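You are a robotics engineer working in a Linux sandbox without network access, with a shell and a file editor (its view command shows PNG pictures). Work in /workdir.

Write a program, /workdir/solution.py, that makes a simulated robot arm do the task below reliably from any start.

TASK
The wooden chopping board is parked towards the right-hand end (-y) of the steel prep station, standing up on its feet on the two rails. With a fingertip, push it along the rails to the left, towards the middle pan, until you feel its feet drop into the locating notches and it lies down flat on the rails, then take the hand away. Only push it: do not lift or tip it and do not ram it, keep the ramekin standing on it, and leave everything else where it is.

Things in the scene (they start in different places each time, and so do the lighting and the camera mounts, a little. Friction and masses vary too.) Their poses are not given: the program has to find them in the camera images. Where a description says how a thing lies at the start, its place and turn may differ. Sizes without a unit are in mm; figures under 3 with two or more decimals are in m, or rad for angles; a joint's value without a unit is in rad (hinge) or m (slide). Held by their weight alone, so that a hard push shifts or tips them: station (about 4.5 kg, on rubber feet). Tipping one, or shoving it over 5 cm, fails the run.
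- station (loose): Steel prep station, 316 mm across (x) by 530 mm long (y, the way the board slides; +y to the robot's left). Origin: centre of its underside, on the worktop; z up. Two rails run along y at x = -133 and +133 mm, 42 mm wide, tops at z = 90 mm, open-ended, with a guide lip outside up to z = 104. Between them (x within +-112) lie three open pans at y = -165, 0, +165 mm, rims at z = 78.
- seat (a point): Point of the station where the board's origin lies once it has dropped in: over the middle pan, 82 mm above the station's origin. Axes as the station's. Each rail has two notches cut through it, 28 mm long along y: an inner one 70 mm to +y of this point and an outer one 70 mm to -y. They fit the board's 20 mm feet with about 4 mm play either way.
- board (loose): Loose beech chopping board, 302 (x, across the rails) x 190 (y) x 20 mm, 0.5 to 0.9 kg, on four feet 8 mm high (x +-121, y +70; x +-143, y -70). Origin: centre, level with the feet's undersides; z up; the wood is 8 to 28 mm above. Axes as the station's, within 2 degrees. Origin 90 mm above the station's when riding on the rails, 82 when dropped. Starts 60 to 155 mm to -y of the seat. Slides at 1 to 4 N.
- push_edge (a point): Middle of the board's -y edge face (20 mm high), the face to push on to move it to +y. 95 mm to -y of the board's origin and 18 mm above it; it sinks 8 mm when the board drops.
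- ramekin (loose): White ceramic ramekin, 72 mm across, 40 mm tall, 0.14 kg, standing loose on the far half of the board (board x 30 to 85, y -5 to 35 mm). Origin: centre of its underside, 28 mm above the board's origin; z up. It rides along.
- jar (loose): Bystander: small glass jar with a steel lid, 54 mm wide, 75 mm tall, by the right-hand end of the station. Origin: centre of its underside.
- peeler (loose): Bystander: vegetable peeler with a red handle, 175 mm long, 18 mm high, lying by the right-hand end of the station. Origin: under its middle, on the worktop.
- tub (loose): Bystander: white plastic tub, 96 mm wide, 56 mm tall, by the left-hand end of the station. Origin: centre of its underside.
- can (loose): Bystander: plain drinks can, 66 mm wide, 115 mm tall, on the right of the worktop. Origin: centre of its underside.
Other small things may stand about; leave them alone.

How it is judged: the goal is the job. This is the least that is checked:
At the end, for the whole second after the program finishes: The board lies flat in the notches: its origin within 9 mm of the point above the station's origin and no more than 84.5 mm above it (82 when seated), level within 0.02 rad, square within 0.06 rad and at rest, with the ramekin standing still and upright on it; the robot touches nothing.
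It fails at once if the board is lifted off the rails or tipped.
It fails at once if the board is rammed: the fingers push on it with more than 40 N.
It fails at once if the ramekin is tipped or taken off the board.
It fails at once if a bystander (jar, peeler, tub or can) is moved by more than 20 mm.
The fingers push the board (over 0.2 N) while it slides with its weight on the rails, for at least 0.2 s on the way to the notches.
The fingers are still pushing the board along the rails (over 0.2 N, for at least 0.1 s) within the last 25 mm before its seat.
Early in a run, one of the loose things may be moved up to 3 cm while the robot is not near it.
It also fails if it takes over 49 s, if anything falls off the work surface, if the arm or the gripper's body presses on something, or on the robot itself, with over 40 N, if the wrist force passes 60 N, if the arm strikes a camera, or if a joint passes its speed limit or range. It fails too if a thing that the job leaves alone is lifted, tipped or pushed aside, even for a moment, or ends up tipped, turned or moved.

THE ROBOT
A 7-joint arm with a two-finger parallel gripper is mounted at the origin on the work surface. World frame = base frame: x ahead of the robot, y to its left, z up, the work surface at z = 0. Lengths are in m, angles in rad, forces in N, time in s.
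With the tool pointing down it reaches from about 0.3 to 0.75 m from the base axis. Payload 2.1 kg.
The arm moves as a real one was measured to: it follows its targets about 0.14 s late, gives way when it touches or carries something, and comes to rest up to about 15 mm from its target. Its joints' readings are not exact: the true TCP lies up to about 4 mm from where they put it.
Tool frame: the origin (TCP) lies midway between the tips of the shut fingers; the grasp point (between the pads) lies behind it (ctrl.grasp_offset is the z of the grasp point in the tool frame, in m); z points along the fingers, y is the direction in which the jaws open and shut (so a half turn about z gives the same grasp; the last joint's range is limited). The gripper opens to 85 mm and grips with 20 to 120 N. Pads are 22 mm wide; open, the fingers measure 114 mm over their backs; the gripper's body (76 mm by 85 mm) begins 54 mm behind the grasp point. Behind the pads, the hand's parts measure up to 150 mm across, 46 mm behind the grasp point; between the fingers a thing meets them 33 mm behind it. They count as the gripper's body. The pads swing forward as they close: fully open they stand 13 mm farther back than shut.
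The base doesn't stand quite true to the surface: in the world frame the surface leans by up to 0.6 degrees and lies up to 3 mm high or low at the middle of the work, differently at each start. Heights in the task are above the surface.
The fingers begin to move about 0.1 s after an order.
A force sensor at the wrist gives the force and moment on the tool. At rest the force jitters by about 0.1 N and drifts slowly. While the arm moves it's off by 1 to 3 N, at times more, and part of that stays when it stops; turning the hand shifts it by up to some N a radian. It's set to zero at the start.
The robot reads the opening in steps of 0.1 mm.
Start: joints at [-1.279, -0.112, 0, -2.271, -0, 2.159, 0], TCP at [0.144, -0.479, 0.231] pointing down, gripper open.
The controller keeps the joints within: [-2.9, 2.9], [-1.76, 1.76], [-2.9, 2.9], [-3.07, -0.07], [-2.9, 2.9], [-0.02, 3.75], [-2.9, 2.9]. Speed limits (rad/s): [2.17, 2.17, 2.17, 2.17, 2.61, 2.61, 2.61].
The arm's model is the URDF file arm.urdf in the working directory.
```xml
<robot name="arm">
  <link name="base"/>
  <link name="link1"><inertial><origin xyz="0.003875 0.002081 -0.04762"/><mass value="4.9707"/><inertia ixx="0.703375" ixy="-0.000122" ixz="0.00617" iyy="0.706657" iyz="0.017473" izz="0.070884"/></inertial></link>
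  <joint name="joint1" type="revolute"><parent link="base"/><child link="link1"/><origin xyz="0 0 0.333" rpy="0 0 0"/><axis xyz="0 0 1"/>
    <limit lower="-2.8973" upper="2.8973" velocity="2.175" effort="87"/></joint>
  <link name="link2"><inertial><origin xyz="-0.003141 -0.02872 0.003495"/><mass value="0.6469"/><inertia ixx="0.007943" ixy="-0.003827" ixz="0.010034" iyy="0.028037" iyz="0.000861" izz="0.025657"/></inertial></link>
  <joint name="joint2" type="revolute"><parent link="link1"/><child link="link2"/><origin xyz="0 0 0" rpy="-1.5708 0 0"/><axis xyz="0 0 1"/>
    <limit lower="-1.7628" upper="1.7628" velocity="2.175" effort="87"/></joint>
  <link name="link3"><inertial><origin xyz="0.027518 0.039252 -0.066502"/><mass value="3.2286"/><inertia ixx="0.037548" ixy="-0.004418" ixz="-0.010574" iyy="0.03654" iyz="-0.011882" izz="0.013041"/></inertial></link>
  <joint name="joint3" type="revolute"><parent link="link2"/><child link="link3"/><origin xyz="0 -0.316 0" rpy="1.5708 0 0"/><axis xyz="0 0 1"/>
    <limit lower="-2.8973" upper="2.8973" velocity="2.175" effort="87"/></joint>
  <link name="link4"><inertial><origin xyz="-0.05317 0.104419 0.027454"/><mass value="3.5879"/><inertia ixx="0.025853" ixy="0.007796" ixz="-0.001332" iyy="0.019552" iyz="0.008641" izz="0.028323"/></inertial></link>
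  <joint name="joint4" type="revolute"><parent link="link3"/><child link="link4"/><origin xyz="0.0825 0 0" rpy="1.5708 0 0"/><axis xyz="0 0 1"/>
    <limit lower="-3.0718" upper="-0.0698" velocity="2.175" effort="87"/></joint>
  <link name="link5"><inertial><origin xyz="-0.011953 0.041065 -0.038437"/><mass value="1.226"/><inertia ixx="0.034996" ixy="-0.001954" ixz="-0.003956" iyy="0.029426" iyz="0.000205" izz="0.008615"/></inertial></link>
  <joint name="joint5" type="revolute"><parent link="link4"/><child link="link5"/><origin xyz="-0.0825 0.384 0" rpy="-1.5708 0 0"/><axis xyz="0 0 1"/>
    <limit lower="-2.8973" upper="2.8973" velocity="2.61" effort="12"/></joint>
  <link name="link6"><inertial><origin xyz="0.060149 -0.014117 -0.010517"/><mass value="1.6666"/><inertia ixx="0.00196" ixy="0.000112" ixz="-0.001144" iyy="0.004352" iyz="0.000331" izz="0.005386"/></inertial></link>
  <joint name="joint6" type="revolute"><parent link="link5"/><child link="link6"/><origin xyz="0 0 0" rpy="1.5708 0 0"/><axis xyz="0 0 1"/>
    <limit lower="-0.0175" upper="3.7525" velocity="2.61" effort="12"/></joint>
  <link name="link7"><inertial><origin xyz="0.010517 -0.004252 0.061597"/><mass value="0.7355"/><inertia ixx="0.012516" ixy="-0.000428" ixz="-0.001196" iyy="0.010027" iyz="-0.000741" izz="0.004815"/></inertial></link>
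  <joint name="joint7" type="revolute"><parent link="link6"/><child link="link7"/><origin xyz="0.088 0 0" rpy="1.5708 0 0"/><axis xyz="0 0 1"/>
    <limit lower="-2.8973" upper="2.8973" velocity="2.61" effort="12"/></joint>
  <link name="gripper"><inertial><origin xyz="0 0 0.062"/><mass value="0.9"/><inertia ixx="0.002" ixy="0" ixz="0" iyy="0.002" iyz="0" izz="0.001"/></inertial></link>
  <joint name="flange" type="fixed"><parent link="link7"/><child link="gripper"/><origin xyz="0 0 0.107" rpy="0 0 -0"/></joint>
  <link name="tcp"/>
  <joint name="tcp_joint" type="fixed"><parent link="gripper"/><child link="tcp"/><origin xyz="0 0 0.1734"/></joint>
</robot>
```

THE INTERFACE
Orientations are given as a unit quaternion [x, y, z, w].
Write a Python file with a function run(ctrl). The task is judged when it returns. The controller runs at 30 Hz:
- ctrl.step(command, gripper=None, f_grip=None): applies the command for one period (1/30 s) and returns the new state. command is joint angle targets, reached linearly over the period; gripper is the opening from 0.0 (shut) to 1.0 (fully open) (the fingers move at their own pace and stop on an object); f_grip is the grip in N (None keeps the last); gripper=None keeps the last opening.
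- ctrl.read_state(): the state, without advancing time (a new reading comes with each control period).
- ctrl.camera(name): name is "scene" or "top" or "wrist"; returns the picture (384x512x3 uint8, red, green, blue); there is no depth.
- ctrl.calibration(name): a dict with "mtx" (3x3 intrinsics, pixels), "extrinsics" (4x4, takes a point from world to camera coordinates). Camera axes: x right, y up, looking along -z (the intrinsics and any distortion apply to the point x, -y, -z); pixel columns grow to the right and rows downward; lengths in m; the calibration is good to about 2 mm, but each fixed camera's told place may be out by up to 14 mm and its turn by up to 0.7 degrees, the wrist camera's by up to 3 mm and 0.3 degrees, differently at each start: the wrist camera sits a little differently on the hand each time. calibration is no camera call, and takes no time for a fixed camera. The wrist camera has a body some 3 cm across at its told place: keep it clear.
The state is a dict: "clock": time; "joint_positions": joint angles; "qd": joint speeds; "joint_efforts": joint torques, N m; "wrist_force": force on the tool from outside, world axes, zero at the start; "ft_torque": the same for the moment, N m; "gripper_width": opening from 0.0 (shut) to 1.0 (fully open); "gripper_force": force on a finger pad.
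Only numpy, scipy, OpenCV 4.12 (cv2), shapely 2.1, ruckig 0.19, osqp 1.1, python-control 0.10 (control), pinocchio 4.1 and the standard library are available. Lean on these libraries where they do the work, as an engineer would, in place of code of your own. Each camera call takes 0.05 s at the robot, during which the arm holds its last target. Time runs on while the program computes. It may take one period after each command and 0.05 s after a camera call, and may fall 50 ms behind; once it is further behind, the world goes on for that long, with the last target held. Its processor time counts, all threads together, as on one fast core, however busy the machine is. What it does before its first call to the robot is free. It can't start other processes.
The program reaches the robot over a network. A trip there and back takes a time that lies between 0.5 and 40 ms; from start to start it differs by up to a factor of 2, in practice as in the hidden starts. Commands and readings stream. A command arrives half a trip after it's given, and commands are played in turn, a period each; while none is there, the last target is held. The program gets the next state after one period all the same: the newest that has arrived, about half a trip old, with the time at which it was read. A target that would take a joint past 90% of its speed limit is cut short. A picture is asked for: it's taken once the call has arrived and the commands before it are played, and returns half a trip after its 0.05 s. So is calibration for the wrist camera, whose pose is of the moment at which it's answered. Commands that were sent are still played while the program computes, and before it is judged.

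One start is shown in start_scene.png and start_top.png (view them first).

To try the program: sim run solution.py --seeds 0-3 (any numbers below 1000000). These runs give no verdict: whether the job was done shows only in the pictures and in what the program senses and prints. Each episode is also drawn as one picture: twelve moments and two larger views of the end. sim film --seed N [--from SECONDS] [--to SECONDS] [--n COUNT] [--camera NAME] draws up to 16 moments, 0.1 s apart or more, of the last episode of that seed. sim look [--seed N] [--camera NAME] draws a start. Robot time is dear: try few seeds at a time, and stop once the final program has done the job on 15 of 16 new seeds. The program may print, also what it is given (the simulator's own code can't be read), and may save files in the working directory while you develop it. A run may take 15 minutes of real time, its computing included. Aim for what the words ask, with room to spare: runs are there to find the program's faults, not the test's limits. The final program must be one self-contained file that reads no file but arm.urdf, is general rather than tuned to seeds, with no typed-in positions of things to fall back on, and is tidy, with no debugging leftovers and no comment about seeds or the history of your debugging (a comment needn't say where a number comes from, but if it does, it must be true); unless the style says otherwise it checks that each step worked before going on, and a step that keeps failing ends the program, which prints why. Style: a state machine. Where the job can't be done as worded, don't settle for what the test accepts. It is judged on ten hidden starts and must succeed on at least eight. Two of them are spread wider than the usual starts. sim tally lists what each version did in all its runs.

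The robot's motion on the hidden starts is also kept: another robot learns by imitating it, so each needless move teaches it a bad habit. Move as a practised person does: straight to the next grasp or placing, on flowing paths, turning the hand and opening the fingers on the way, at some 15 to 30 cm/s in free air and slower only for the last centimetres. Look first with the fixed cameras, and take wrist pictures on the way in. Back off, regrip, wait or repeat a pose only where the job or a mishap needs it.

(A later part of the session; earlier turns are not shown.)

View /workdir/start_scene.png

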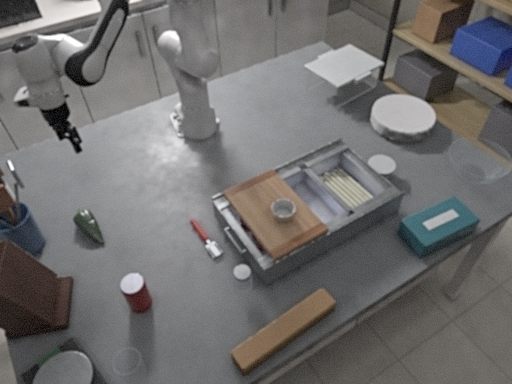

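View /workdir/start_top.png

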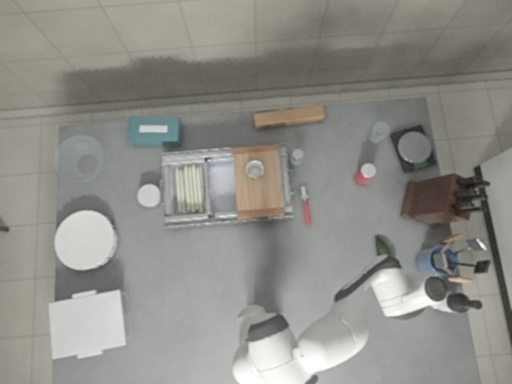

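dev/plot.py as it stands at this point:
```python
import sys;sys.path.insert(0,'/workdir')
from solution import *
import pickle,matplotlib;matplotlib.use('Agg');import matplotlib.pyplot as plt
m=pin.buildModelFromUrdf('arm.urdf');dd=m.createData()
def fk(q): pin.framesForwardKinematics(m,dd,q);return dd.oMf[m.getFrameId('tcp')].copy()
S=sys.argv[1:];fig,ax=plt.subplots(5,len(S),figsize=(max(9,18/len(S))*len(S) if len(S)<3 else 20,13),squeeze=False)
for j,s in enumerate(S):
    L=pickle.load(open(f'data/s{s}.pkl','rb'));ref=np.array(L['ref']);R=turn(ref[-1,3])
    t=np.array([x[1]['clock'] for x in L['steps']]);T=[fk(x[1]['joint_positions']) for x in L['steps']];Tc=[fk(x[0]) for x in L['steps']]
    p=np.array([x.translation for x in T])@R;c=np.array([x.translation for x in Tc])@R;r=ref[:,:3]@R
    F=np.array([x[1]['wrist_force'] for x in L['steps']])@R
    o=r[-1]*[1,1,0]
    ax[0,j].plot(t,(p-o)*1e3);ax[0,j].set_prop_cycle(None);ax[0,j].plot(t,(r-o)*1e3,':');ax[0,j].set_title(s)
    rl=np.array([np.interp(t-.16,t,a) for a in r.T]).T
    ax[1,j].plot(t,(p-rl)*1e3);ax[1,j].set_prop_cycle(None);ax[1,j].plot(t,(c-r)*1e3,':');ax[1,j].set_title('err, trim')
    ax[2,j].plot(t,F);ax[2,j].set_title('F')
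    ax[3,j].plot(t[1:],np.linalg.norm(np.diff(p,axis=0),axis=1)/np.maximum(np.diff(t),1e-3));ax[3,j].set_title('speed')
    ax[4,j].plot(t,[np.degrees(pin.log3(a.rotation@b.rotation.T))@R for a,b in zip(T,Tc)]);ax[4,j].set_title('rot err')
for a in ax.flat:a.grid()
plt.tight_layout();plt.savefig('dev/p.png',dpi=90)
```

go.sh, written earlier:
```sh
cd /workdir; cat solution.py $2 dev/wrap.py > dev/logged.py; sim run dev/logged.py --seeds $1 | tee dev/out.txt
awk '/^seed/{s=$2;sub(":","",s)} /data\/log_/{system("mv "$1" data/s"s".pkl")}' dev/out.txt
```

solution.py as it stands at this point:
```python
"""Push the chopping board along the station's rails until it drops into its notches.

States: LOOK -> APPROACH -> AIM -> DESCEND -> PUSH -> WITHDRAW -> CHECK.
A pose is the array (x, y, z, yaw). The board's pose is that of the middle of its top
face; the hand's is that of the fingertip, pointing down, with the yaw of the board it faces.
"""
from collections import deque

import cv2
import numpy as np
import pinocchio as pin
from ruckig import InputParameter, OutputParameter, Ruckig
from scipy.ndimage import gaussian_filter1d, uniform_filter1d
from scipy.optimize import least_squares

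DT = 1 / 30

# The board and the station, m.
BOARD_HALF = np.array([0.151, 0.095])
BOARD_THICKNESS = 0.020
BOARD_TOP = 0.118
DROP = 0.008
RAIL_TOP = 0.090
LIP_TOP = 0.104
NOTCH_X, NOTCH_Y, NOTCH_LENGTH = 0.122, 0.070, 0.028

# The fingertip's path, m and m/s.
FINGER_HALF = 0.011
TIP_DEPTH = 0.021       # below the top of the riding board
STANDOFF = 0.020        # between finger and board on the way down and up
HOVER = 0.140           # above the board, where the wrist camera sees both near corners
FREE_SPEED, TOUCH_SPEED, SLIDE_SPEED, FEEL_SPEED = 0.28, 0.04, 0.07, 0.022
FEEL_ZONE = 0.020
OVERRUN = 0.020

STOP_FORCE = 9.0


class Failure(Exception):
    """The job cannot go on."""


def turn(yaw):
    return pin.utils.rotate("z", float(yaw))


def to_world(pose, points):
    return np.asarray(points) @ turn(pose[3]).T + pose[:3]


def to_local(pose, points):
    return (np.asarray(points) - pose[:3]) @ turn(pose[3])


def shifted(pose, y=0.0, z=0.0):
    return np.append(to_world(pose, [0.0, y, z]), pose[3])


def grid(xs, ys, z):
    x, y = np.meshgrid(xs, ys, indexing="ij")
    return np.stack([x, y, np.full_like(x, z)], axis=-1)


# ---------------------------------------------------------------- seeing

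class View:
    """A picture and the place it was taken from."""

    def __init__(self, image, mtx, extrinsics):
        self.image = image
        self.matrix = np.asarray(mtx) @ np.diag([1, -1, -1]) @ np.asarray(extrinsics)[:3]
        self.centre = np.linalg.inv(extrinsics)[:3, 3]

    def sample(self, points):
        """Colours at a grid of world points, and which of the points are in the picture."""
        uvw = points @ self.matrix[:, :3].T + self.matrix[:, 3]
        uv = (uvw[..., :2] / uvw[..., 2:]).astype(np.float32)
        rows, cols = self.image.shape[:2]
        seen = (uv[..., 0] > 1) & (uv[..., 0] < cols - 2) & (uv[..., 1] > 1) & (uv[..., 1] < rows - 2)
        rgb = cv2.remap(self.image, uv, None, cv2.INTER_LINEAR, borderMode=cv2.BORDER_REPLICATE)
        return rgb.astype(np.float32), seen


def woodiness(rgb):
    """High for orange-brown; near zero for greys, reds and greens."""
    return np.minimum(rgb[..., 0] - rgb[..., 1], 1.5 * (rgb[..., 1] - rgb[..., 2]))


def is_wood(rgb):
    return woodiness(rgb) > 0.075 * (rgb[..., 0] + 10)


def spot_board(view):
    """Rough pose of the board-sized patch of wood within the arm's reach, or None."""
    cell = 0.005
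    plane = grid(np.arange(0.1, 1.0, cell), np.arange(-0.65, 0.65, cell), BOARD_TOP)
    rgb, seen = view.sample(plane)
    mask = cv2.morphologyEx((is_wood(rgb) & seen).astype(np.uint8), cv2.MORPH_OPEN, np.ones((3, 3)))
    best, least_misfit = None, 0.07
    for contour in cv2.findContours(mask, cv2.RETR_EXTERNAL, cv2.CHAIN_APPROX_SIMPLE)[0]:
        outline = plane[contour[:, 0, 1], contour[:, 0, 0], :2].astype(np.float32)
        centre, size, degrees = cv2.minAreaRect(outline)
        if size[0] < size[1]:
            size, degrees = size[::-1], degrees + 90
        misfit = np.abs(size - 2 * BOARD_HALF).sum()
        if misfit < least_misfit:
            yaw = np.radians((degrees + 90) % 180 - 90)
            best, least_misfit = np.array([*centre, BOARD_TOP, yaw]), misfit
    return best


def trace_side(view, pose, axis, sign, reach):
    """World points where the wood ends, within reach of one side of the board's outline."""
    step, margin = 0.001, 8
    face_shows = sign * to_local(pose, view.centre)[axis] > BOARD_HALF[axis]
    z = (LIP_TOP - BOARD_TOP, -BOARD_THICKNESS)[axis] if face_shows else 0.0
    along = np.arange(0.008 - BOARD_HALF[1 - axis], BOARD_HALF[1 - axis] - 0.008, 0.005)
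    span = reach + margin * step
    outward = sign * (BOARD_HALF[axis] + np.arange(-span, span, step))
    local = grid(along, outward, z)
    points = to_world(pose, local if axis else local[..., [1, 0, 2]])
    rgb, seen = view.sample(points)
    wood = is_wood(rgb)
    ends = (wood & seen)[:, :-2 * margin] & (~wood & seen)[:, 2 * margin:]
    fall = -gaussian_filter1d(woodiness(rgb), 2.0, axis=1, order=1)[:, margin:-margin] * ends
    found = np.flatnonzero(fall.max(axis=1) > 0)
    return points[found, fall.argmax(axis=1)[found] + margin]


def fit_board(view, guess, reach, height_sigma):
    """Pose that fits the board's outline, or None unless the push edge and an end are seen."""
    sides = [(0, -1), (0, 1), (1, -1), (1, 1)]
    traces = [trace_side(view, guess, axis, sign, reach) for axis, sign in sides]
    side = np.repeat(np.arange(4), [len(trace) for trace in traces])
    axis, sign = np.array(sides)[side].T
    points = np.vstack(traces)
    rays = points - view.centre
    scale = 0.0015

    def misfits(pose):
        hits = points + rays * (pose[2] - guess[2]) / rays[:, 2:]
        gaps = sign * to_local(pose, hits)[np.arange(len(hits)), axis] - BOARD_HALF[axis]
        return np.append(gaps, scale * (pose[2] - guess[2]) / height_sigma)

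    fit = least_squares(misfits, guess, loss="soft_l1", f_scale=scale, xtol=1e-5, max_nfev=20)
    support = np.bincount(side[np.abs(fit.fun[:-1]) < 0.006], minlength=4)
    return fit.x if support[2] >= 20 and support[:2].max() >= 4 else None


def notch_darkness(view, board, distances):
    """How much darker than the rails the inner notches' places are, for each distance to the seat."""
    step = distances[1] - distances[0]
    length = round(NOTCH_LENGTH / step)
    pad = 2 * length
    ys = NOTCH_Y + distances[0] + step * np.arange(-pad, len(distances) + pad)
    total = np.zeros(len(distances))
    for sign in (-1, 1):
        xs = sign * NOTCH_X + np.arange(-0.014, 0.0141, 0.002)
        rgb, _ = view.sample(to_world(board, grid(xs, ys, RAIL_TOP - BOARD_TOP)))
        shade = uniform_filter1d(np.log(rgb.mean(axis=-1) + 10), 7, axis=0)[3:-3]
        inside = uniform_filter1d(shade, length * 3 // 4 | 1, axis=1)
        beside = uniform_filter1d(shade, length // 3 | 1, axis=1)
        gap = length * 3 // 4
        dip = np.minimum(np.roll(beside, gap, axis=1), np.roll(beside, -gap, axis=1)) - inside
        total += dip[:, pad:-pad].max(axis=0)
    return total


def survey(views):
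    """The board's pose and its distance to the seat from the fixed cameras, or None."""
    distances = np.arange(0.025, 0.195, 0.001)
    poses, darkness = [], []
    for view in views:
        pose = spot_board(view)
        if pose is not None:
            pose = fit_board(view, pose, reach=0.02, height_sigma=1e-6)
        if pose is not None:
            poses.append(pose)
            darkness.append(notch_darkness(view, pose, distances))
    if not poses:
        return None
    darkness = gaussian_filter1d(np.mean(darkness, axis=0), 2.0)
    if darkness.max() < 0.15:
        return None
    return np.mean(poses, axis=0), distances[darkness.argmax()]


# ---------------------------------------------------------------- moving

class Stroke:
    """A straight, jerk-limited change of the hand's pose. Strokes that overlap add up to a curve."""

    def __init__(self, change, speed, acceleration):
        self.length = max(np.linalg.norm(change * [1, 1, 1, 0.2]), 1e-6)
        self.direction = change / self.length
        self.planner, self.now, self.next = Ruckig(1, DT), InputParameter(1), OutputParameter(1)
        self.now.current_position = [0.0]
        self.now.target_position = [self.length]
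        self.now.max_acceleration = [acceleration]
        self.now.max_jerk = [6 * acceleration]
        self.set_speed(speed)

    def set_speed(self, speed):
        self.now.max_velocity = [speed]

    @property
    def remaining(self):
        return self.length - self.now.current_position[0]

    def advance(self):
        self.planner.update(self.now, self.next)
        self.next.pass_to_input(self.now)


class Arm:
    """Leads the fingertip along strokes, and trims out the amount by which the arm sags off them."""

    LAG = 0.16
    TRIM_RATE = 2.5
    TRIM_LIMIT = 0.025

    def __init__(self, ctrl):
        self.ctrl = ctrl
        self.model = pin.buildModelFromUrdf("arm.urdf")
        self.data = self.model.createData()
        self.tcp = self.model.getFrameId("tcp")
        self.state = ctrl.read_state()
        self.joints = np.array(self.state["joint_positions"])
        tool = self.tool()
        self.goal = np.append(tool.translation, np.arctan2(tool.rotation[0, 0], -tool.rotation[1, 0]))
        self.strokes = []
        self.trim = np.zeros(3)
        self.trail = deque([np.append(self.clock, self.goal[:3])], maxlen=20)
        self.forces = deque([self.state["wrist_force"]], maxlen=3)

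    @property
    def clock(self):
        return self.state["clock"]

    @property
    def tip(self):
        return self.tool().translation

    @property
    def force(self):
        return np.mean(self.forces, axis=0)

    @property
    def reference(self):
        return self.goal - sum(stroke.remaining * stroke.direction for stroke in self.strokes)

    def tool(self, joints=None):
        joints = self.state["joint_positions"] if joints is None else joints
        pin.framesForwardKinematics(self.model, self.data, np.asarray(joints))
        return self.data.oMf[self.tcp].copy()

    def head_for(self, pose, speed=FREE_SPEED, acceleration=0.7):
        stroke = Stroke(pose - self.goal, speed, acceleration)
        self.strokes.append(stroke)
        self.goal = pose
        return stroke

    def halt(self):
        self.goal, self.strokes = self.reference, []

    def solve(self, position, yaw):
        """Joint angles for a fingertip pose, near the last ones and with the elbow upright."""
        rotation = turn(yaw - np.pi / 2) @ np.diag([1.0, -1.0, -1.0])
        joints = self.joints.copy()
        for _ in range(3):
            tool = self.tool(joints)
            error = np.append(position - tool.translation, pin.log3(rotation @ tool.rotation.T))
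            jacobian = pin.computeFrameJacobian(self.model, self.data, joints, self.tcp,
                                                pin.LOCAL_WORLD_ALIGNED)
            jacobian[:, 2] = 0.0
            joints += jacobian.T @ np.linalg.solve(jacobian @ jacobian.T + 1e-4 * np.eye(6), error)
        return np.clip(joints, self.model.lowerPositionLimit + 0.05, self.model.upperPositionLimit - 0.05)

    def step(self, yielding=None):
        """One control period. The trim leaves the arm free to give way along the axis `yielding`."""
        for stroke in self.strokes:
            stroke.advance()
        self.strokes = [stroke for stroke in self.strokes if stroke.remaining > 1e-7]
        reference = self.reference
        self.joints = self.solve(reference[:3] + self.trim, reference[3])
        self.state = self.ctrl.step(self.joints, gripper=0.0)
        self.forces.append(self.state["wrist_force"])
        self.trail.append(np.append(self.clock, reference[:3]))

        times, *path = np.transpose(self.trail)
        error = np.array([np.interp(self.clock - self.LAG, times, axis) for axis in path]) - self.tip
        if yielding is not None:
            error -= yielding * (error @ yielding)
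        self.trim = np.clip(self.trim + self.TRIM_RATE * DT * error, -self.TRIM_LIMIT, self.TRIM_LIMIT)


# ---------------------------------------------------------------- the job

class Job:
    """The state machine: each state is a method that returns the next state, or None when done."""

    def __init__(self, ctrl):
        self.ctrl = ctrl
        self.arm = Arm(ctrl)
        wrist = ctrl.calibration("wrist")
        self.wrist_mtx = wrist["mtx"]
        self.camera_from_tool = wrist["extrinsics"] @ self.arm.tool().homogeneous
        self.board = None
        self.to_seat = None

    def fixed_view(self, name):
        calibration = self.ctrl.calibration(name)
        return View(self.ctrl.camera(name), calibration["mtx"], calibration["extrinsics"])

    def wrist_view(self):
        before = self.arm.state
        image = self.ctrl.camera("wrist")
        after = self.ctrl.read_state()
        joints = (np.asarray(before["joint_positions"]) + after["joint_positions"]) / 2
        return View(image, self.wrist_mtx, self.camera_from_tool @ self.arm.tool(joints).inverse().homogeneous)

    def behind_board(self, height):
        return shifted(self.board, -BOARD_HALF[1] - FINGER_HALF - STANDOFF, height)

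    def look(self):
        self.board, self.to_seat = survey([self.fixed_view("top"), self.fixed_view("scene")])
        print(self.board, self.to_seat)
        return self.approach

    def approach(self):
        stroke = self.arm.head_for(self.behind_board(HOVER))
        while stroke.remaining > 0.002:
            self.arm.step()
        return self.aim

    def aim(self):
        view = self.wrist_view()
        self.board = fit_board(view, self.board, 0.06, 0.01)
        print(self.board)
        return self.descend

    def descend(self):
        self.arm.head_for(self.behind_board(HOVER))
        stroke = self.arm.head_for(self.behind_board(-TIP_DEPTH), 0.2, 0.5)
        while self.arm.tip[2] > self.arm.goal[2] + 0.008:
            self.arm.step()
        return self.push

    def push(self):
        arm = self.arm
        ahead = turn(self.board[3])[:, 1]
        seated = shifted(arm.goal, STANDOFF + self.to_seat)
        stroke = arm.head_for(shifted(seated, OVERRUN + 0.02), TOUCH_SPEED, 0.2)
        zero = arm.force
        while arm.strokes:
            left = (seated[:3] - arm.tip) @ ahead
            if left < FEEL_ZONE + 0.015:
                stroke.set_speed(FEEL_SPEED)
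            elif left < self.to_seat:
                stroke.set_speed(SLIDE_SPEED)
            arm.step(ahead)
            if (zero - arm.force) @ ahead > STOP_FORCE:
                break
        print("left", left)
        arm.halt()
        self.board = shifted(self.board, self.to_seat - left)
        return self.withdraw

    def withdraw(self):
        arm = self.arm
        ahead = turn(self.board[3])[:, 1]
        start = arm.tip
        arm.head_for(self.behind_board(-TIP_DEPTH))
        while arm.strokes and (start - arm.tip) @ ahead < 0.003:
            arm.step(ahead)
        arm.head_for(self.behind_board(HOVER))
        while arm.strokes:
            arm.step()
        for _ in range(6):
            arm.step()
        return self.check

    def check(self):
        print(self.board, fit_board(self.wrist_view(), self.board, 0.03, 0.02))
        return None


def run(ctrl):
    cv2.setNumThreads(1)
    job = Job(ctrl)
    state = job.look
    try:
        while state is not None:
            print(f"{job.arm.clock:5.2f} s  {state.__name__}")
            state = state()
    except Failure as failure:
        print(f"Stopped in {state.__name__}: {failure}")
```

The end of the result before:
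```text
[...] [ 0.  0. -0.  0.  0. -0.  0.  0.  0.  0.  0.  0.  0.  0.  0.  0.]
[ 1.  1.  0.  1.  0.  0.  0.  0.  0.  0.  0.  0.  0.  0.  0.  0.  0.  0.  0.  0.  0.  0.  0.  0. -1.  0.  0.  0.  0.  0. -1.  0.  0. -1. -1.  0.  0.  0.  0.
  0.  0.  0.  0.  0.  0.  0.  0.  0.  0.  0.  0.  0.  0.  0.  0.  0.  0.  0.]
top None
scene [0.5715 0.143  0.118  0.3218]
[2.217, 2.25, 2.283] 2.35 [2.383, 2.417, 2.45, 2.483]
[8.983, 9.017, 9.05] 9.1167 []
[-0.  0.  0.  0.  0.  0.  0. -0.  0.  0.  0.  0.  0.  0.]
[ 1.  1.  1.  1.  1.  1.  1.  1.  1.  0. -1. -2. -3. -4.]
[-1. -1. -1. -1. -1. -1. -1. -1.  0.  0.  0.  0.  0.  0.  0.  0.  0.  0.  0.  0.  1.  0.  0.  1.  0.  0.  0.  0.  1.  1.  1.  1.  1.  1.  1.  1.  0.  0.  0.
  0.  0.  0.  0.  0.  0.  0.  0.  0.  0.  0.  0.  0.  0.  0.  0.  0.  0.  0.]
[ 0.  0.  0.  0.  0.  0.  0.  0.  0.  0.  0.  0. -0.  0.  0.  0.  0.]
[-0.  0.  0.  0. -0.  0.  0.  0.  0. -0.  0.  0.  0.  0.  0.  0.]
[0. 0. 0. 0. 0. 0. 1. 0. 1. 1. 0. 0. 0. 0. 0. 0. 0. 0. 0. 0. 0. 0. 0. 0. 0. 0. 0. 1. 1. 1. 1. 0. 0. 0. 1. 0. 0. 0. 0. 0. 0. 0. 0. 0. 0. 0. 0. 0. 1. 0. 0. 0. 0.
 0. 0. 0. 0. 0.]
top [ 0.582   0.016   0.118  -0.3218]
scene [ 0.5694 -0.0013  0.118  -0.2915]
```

```bash
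cd /workdir; python3 - <<'E'
s=open('solution.py').read()
def between(a,b,new):
    global s
    i=s.index(a);j=s.index(b,i) if b else len(s);s=s[:i]+new+s[j:]
between('States: LOOK','A pose is','''States: look -> approach -> aim -> descend -> push -> withdraw -> check.
If aim does not find the board it goes back to look; a finger that lands on something
withdraws; if check finds the board still riding it goes back to descend.

''')
between("# The fingertip's path","class Failure",'''# The fingertip's path, m and m/s.
FINGER_HALF = 0.011
HOVER = 0.160           # above the board, where the wrist camera sees both near corners
STANDOFF = 0.020        # between finger and board on the way down and up
ENTRY_DEPTH = 0.016     # below the top of the riding board
PUSH_SINK = 0.006       # the finger sinks as it pushes, so that it does not drag the edge up
BLEND = 0.030           # the next stroke begins this far from the end of the last
FEEL_ZONE = 0.012       # before the seat, at FEEL_SPEED
SEAT_TOLERANCE = 0.012
OVERRUN = 0.040         # past the seat, where the push gives up
FREE_SPEED, DOWN_SPEED = 0.27, 0.22
TOUCH_SPEED, SLIDE_SPEED, FEEL_SPEED = 0.045, 0.075, 0.028

# Forces, N.
STOP_FORCE = 8.0        # on a board that no longer moves
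FORCE_LIMIT = 15.0
LANDING_FORCE = 7.0

MAX_TRIES = 3


''')
between("def trace_side","def notch_darkness",'''def recentre(view, guess):
    """The guess, slid to where the board's outline covers the most wood."""
    cell, reach = 0.004, 18
    half = np.round(BOARD_HALF / cell).astype(int)
    xs, ys = (cell * np.arange(-n - reach, n + reach + 1) for n in half)
    rgb, seen = view.sample(to_world(guess, grid(xs, ys, 0.0)))
    votes = (np.where(is_wood(rgb), 1.0, -0.5) * seen).astype(np.float32)
    cover = cv2.matchTemplate(votes, np.ones(2 * half + 1, np.float32), cv2.TM_CCORR)
    offset = cell * (np.array(np.unravel_index(cover.argmax(), cover.shape)) - reach)
    return np.append(to_world(guess, [*offset, 0.0]), guess[3])


def trace_side(view, pose, axis, sign):
    """World points where the wood ends, near one side of the board's outline."""
    step, margin, span = 0.0005, 14, 0.022
    face_shows = sign * to_local(pose, view.centre)[axis] > BOARD_HALF[axis]
    z = (LIP_TOP - BOARD_TOP, -BOARD_THICKNESS)[axis] if face_shows else 0.0
    along = np.arange(0.008 - BOARD_HALF[1 - axis], BOARD_HALF[1 - axis] - 0.008, 0.004)
    outward = sign * (BOARD_HALF[axis] + np.arange(-span, span, step))
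    local = grid(along, outward, z)
    points = to_world(pose, local if axis else local[..., [1, 0, 2]])
    rgb, seen = view.sample(points)
    wood = is_wood(rgb)
    ends = (wood & seen)[:, :-2 * margin] & (~wood & seen)[:, 2 * margin:]
    fall = -gaussian_filter1d(woodiness(rgb), 4.0, axis=1, order=1)
    peaks = (fall * (fall == maximum_filter1d(fall, 5, axis=1)))[:, margin:-margin] * ends
    found = np.flatnonzero(peaks.max(axis=1) > 0)
    return points[found, peaks.argmax(axis=1)[found] + margin]


def fit_board(view, guess, with_height=False):
    """The pose that fits the board's outline, and whether its height was measured.

    The pose is None unless the push edge and an end show. The height takes both ends.
    """
    sides = [(0, -1), (0, 1), (1, -1), (1, 1)]
    traces = [trace_side(view, guess, axis, sign) for axis, sign in sides]
    counts = [len(trace) for trace in traces]
    if counts[2] < 25 or max(counts[:2]) < 6:
        return None, False
    with_height = with_height and min(counts[:2]) >= 6
    free = np.eye(4) if with_height else np.eye(4)[[0, 1, 3]]
    axis, sign = np.repeat(sides, counts, axis=0).T
    points = np.vstack(traces)
    rays = points - view.centre

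    def gaps(change):
        pose = guess + change @ free
        hits = points + rays * (pose[2] - guess[2]) / rays[:, 2:]
        return sign * to_local(pose, hits)[np.arange(len(hits)), axis] - BOARD_HALF[axis]

    fit = least_squares(gaps, np.zeros(len(free)), loss="soft_l1", f_scale=0.001, xtol=1e-3, max_nfev=25)
    pose = guess + fit.x @ free
    if abs(pose[2] - guess[2]) > BOARD_THICKNESS:
        return fit_board(view, guess)
    return (pose, with_height) if np.median(np.abs(fit.fun)) < 0.005 else (None, False)


''')
s=s.replace('pose = fit_board(view, pose, reach=0.02, height_sigma=1e-6)','pose, _ = fit_board(view, pose)')
s=s.replace('gaussian_filter1d, uniform','gaussian_filter1d, maximum_filter1d, uniform')
s=s.replace('''        self.now.max_acceleration = [acceleration]
        self.now.max_jerk = [6 * acceleration]
        self.set_speed(speed)

    def set_speed(self, speed):
        self.now.max_velocity = [speed]
''','''        self.now.max_velocity = [speed]
        self.now.max_acceleration = [acceleration]
        self.now.max_jerk = [6 * acceleration]
''')
s=s.replace("acceleration=0.7","acceleration=0.6")
between("    def step(self, yielding","# ---------------------------------------------------------------- the job",'''    def step(self, trim_axes=()):
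        """One control period, trimming the sag along the given world directions."""
        for stroke in self.strokes:
            stroke.advance()
        self.strokes = [stroke for stroke in self.strokes if stroke.remaining > 1e-7]
        reference = self.reference
        self.joints = self.solve(reference[:3] + self.trim, reference[3])
        self.state = self.ctrl.step(self.joints, gripper=0.0)
        self.forces.append(self.state["wrist_force"])
        self.trail.append(np.append(self.clock, reference[:3]))

        times, *path = np.transpose(self.trail)
        error = np.array([np.interp(self.clock - self.LAG, times, part) for part in path]) - self.tip
        for axis in trim_axes:
            self.trim += self.TRIM_RATE * DT * (error @ axis) * axis
        self.trim = np.clip(self.trim, -self.TRIM_LIMIT, self.TRIM_LIMIT)


def push_speed(pushed, left):
    """Gentle at first touch, brisk in the middle, slow as the notches come near."""
    return min(np.interp(pushed, [0.0, 0.02], [TOUCH_SPEED, SLIDE_SPEED]),
               np.interp(left, [FEEL_ZONE, FEEL_ZONE + 0.04], [FEEL_SPEED, SLIDE_SPEED]))


''')
between("        self.board = None\n","def run(ctrl)",'''        self.tries = Counter()
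        self.board = None           # as last seen or felt
        self.to_seat = None         # from the board, as the fixed cameras saw it
        self.seats = None           # where the seat is if the board, or else the station, has moved since
        self.riding_height = None   # of the board's top by the wrist camera, if it could be measured
        self.force_zero = None
        self.felt_stop = False

    def retry(self, state, reason):
        self.tries[state.__name__] += 1
        if self.tries[state.__name__] >= MAX_TRIES:
            raise Failure(f"{reason} ({MAX_TRIES} tries)")
        print(f"Trying again: {reason}")
        return state

    def fixed_view(self, name):
        calibration = self.ctrl.calibration(name)
        return View(self.ctrl.camera(name), calibration["mtx"], calibration["extrinsics"])

    def board_from_wrist(self):
        before = self.arm.state
        image = self.ctrl.camera("wrist")
        after = self.ctrl.read_state()
        joints = [np.interp(after["clock"] - CAMERA_TIME, [before["clock"], after["clock"]], angles)
                  for angles in zip(before["joint_positions"], after["joint_positions"])]
        view = View(image, self.wrist_mtx, self.camera_from_tool @ self.arm.tool(joints).inverse().homogeneous)
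        return fit_board(view, recentre(view, self.board), with_height=True)

    def seat_range(self):
        """The least and the most that the board may still have to slide."""
        return np.sort(to_local(self.board, self.seats)[:, 1])

    def behind_board(self, height):
        return shifted(self.board, -BOARD_HALF[1] - FINGER_HALF - STANDOFF, height)

    def past_edge(self):
        """How far the finger's front is beyond the place of the push edge."""
        return to_local(self.board, self.arm.tip)[1] + FINGER_HALF + BOARD_HALF[1]

    def head_down(self):
        self.arm.head_for(self.behind_board(-ENTRY_DEPTH), DOWN_SPEED, 0.5)

    def look(self):
        """Find the board and the notches with the fixed cameras."""
        found = survey([self.fixed_view("top"), self.fixed_view("scene")])
        if found is None:
            return self.retry(self.look, "the fixed cameras do not show the board and the notches")
        self.board, self.to_seat = found
        return self.approach

    def approach(self):
        """Cross to above the push edge, shutting the fingers, and curve into the way down."""
        crossing = self.arm.head_for(self.behind_board(HOVER))
        while crossing.remaining > BLEND:
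            self.arm.step()
        self.head_down()
        while crossing.remaining > 0.001:
            self.arm.step()
        return self.aim

    def aim(self):
        """Correct the way down with a wrist picture."""
        board, has_height = self.board_from_wrist()
        if board is None:
            self.arm.halt()
            return self.retry(self.look, "the wrist camera does not show the push edge")
        self.seats = [shifted(pose, self.to_seat)[:3] for pose in (self.board, board)]
        self.board = board
        self.riding_height = board[2] if has_height else None
        self.head_down()
        return self.descend

    def descend(self):
        """Come down behind the push edge."""
        arm = self.arm
        self.felt_stop = False
        readings = []
        deadline = arm.clock + 3.0
        while arm.clock < deadline:
            arm.step(np.eye(3))
            readings.append(arm.force)
            self.force_zero = np.median(readings, axis=0)
            if arm.tip[2] < self.board[2] + 0.012:
                return self.push
            if not arm.strokes and (arm.force - self.force_zero)[2] > LANDING_FORCE:
                break
        print("The hand was held up on its way down")
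        return self.withdraw

    def push(self):
        """Slide the board until the notches stop it."""
        arm = self.arm
        across, ahead, up = turn(self.board[3]).T
        nearest, farthest = self.seat_range()
        progress = deque(maxlen=6)
        speed = 0.0
        deadline = arm.clock + 9.0
        while True:
            pushed = self.past_edge()
            progress.append(pushed)
            force = arm.force - self.force_zero
            resistance = -force @ ahead
            stalled = len(progress) == progress.maxlen and pushed - progress[0] < 0.001
            self.felt_stop = stalled and resistance > STOP_FORCE
            if self.felt_stop:
                print(f"Felt the board stop after {1000 * pushed:.0f} mm, at {resistance:.1f} N")
                break
            if force[2] > LANDING_FORCE + max(resistance, 0.0) or np.linalg.norm(force) > FORCE_LIMIT:
                print(f"Unexpected force on the finger: {force.round(1)} N")
                break
            if pushed > farthest + OVERRUN or arm.clock > deadline:
                print(f"Felt no stop in {1000 * pushed:.0f} mm")
                break
            speed = min(speed + 0.25 * DT, push_speed(pushed, nearest - pushed))
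            sunk = np.interp(pushed, [0.0, max(nearest, FEEL_ZONE)], [0.0, PUSH_SINK])
            arm.goal = shifted(arm.goal, speed * DT)
            arm.goal[2] = self.board[2] - ENTRY_DEPTH - sunk
            arm.step([across, up])
        self.board = shifted(self.board, max(pushed, 0.0))
        return self.withdraw

    def withdraw(self):
        """Ease off the board, and rise once the finger is clear of it."""
        arm = self.arm
        arm.halt()
        arm.head_for(self.behind_board(arm.goal[2] - self.board[2]))
        while arm.strokes and self.past_edge() > -0.002:
            arm.step()
        arm.head_for(self.behind_board(HOVER))
        while arm.strokes:
            arm.step()
        for _ in range(round(arm.LAG / DT)):
            arm.step()
        return self.check

    def check(self):
        """The board is seated if it was felt to stop and now lies lower.

        Where its height cannot be measured, it must have stopped at the seat.
        """
        board, has_height = self.board_from_wrist()
        if board is None:
            return self.retry(self.check, "the wrist camera does not show the board after the push")
        self.board = board
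        nearest, farthest = self.seat_range()
        if has_height and self.riding_height is not None:
            drop = self.riding_height - board[2]
            print(f"The board lies {1000 * drop:.1f} mm lower than it rode")
            seated = drop > DROP / 2
        else:
            print("The board's drop could not be measured: going by where it stopped")
            seated = nearest < SEAT_TOLERANCE and farthest > -SEAT_TOLERANCE
        if seated and self.felt_stop:
            print("Done: the board is in the notches")
            return None
        if not seated and farthest < -2 * SEAT_TOLERANCE:
            raise Failure("the board has gone past the notches")
        state = self.retry(self.descend, "the board has not been felt and seen to drop into the notches")
        self.head_down()
        return state


''')
s=s.replace("import deque","import Counter, deque").replace("DT = 1 / 30\n","DT = 1 / 30\nCAMERA_TIME = 0.05\n")
open('solution.py','w').write(s)
E
cat >> dev/wrap.py <<'E'
_b=Job.board_from_wrist
def _bb(s):
    r=_b(s)
    if r[0] is not None: print('   dbg',r[0],'delta',to_local(s.board,r[0][:3])*1e3,'dyaw %.2f'%np.degrees(r[0][3]-s.board[3]),r[1],'to_seat %.3f'%s.to_seat)
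    return r
Job.board_from_wrist=_bb
E
bash dev/go.sh 10,14,21,25; python3 dev/plot.py 10 14 21 25
```

View /workdir/dev/p.png

```text
seed 10: ran (10.45 s)
  peaks (forces smoothed over 0.04 s; joint_speed as a share of its limit): {'wrist_N': 9.38, 'joint_speed': 0.36}
  printed:
     0.00 s  look
     0.00 s  approach
     1.97 s  aim
       dbg [ 0.4728 -0.2294  0.1142 -0.2382] delta [-0.0958 -9.3764 -3.7846] dyaw 0.66 True to_seat 0.142
     1.97 s  descend
     2.91 s  push
    Felt the board stop after 147 mm, at 8.5 N
     6.78 s  withdraw
     8.81 s  check
       dbg [ 0.5049 -0.0866  0.1072 -0.2377] delta [-2.4647 -0.6183 -6.9701] dyaw 0.02 True to_seat 0.142
    The board lies 7.0 mm lower than it rode
    Done: the board is in the notches
    data/log_634862.pkl
seed 14: ran (10.48 s)
  peaks (forces smoothed over 0.04 s; joint_speed as a share of its limit): {'wrist_N': 9.16, 'joint_speed': 0.28}
  printed:
     0.00 s  look
     0.00 s  approach
     2.68 s  aim
       dbg [0.5048 0.0083 0.1161 0.254 ] delta [ -2.7252 -10.9154  -1.9344] dyaw -0.47 True to_seat 0.103
     2.68 s  descend
     3.62 s  push
    Felt the board stop after 106 mm, at 8.2 N
     6.88 s  withdraw
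     8.88 s  check
       dbg [0.4764 0.1114 0.1084 0.2546] delta [-1.537   0.4759 -7.662 ] dyaw 0.03 True to_seat 0.103
    The board lies 7.7 mm lower than it rode
    Done: the board is in the notches
    data/log_472904.pkl
seed 21: ran (9.97 s)
  peaks (forces smoothed over 0.04 s; joint_speed as a share of its limit): {'wrist_N': 10.78, 'joint_speed': 0.33}
  printed:
     0.00 s  look
     0.00 s  approach
     2.71 s  aim
       dbg [ 0.5537  0.0041  0.1172 -0.2817] delta [-8.4851 -5.8052 -0.7745] dyaw 0.54 True to_seat 0.061
     2.71 s  descend
     3.69 s  push
    Felt the board stop after 63 mm, at 8.1 N
     6.33 s  withdraw
     8.32 s  check
       dbg [ 0.5732  0.0671  0.1103 -0.2829] delta [ 1.2681  2.4352 -6.9197] dyaw -0.07 True to_seat 0.061
    The board lies 6.9 mm lower than it rode
    Done: the board is in the notches
    data/log_559783.pkl
seed 25: ran (10.04 s)
  peaks (forces smoothed over 0.04 s; joint_speed as a share of its limit): {'wrist_N': 9.69, 'joint_speed': 0.34}
  printed:
     0.00 s  look
     0.00 s  approach
     1.61 s  aim
       dbg [ 0.3958 -0.2886  0.1183 -0.0865] delta [1.8796 5.8319 0.3022] dyaw 0.40 True to_seat 0.137
     1.61 s  descend
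     2.58 s  push
    Felt the board stop after 140 mm, at 8.3 N
     6.41 s  withdraw
     8.44 s  check
       dbg [ 0.4062 -0.1478  0.11   -0.0874] delta [-1.7641  0.819  -8.2541] dyaw -0.05 True to_seat 0.137
    The board lies 8.3 mm lower than it rode
    Done: the board is in the notches
    data/log_464767.pkl
seed 10 drawn, picture: /workdir/pics/film_10_10.png
seed 14 drawn, picture: /workdir/pics/film_10_14.png
seed 21 drawn, picture: /workdir/pics/film_10_21.png
seed 25 drawn, picture: /workdir/pics/film_10_25.png
4 run
```

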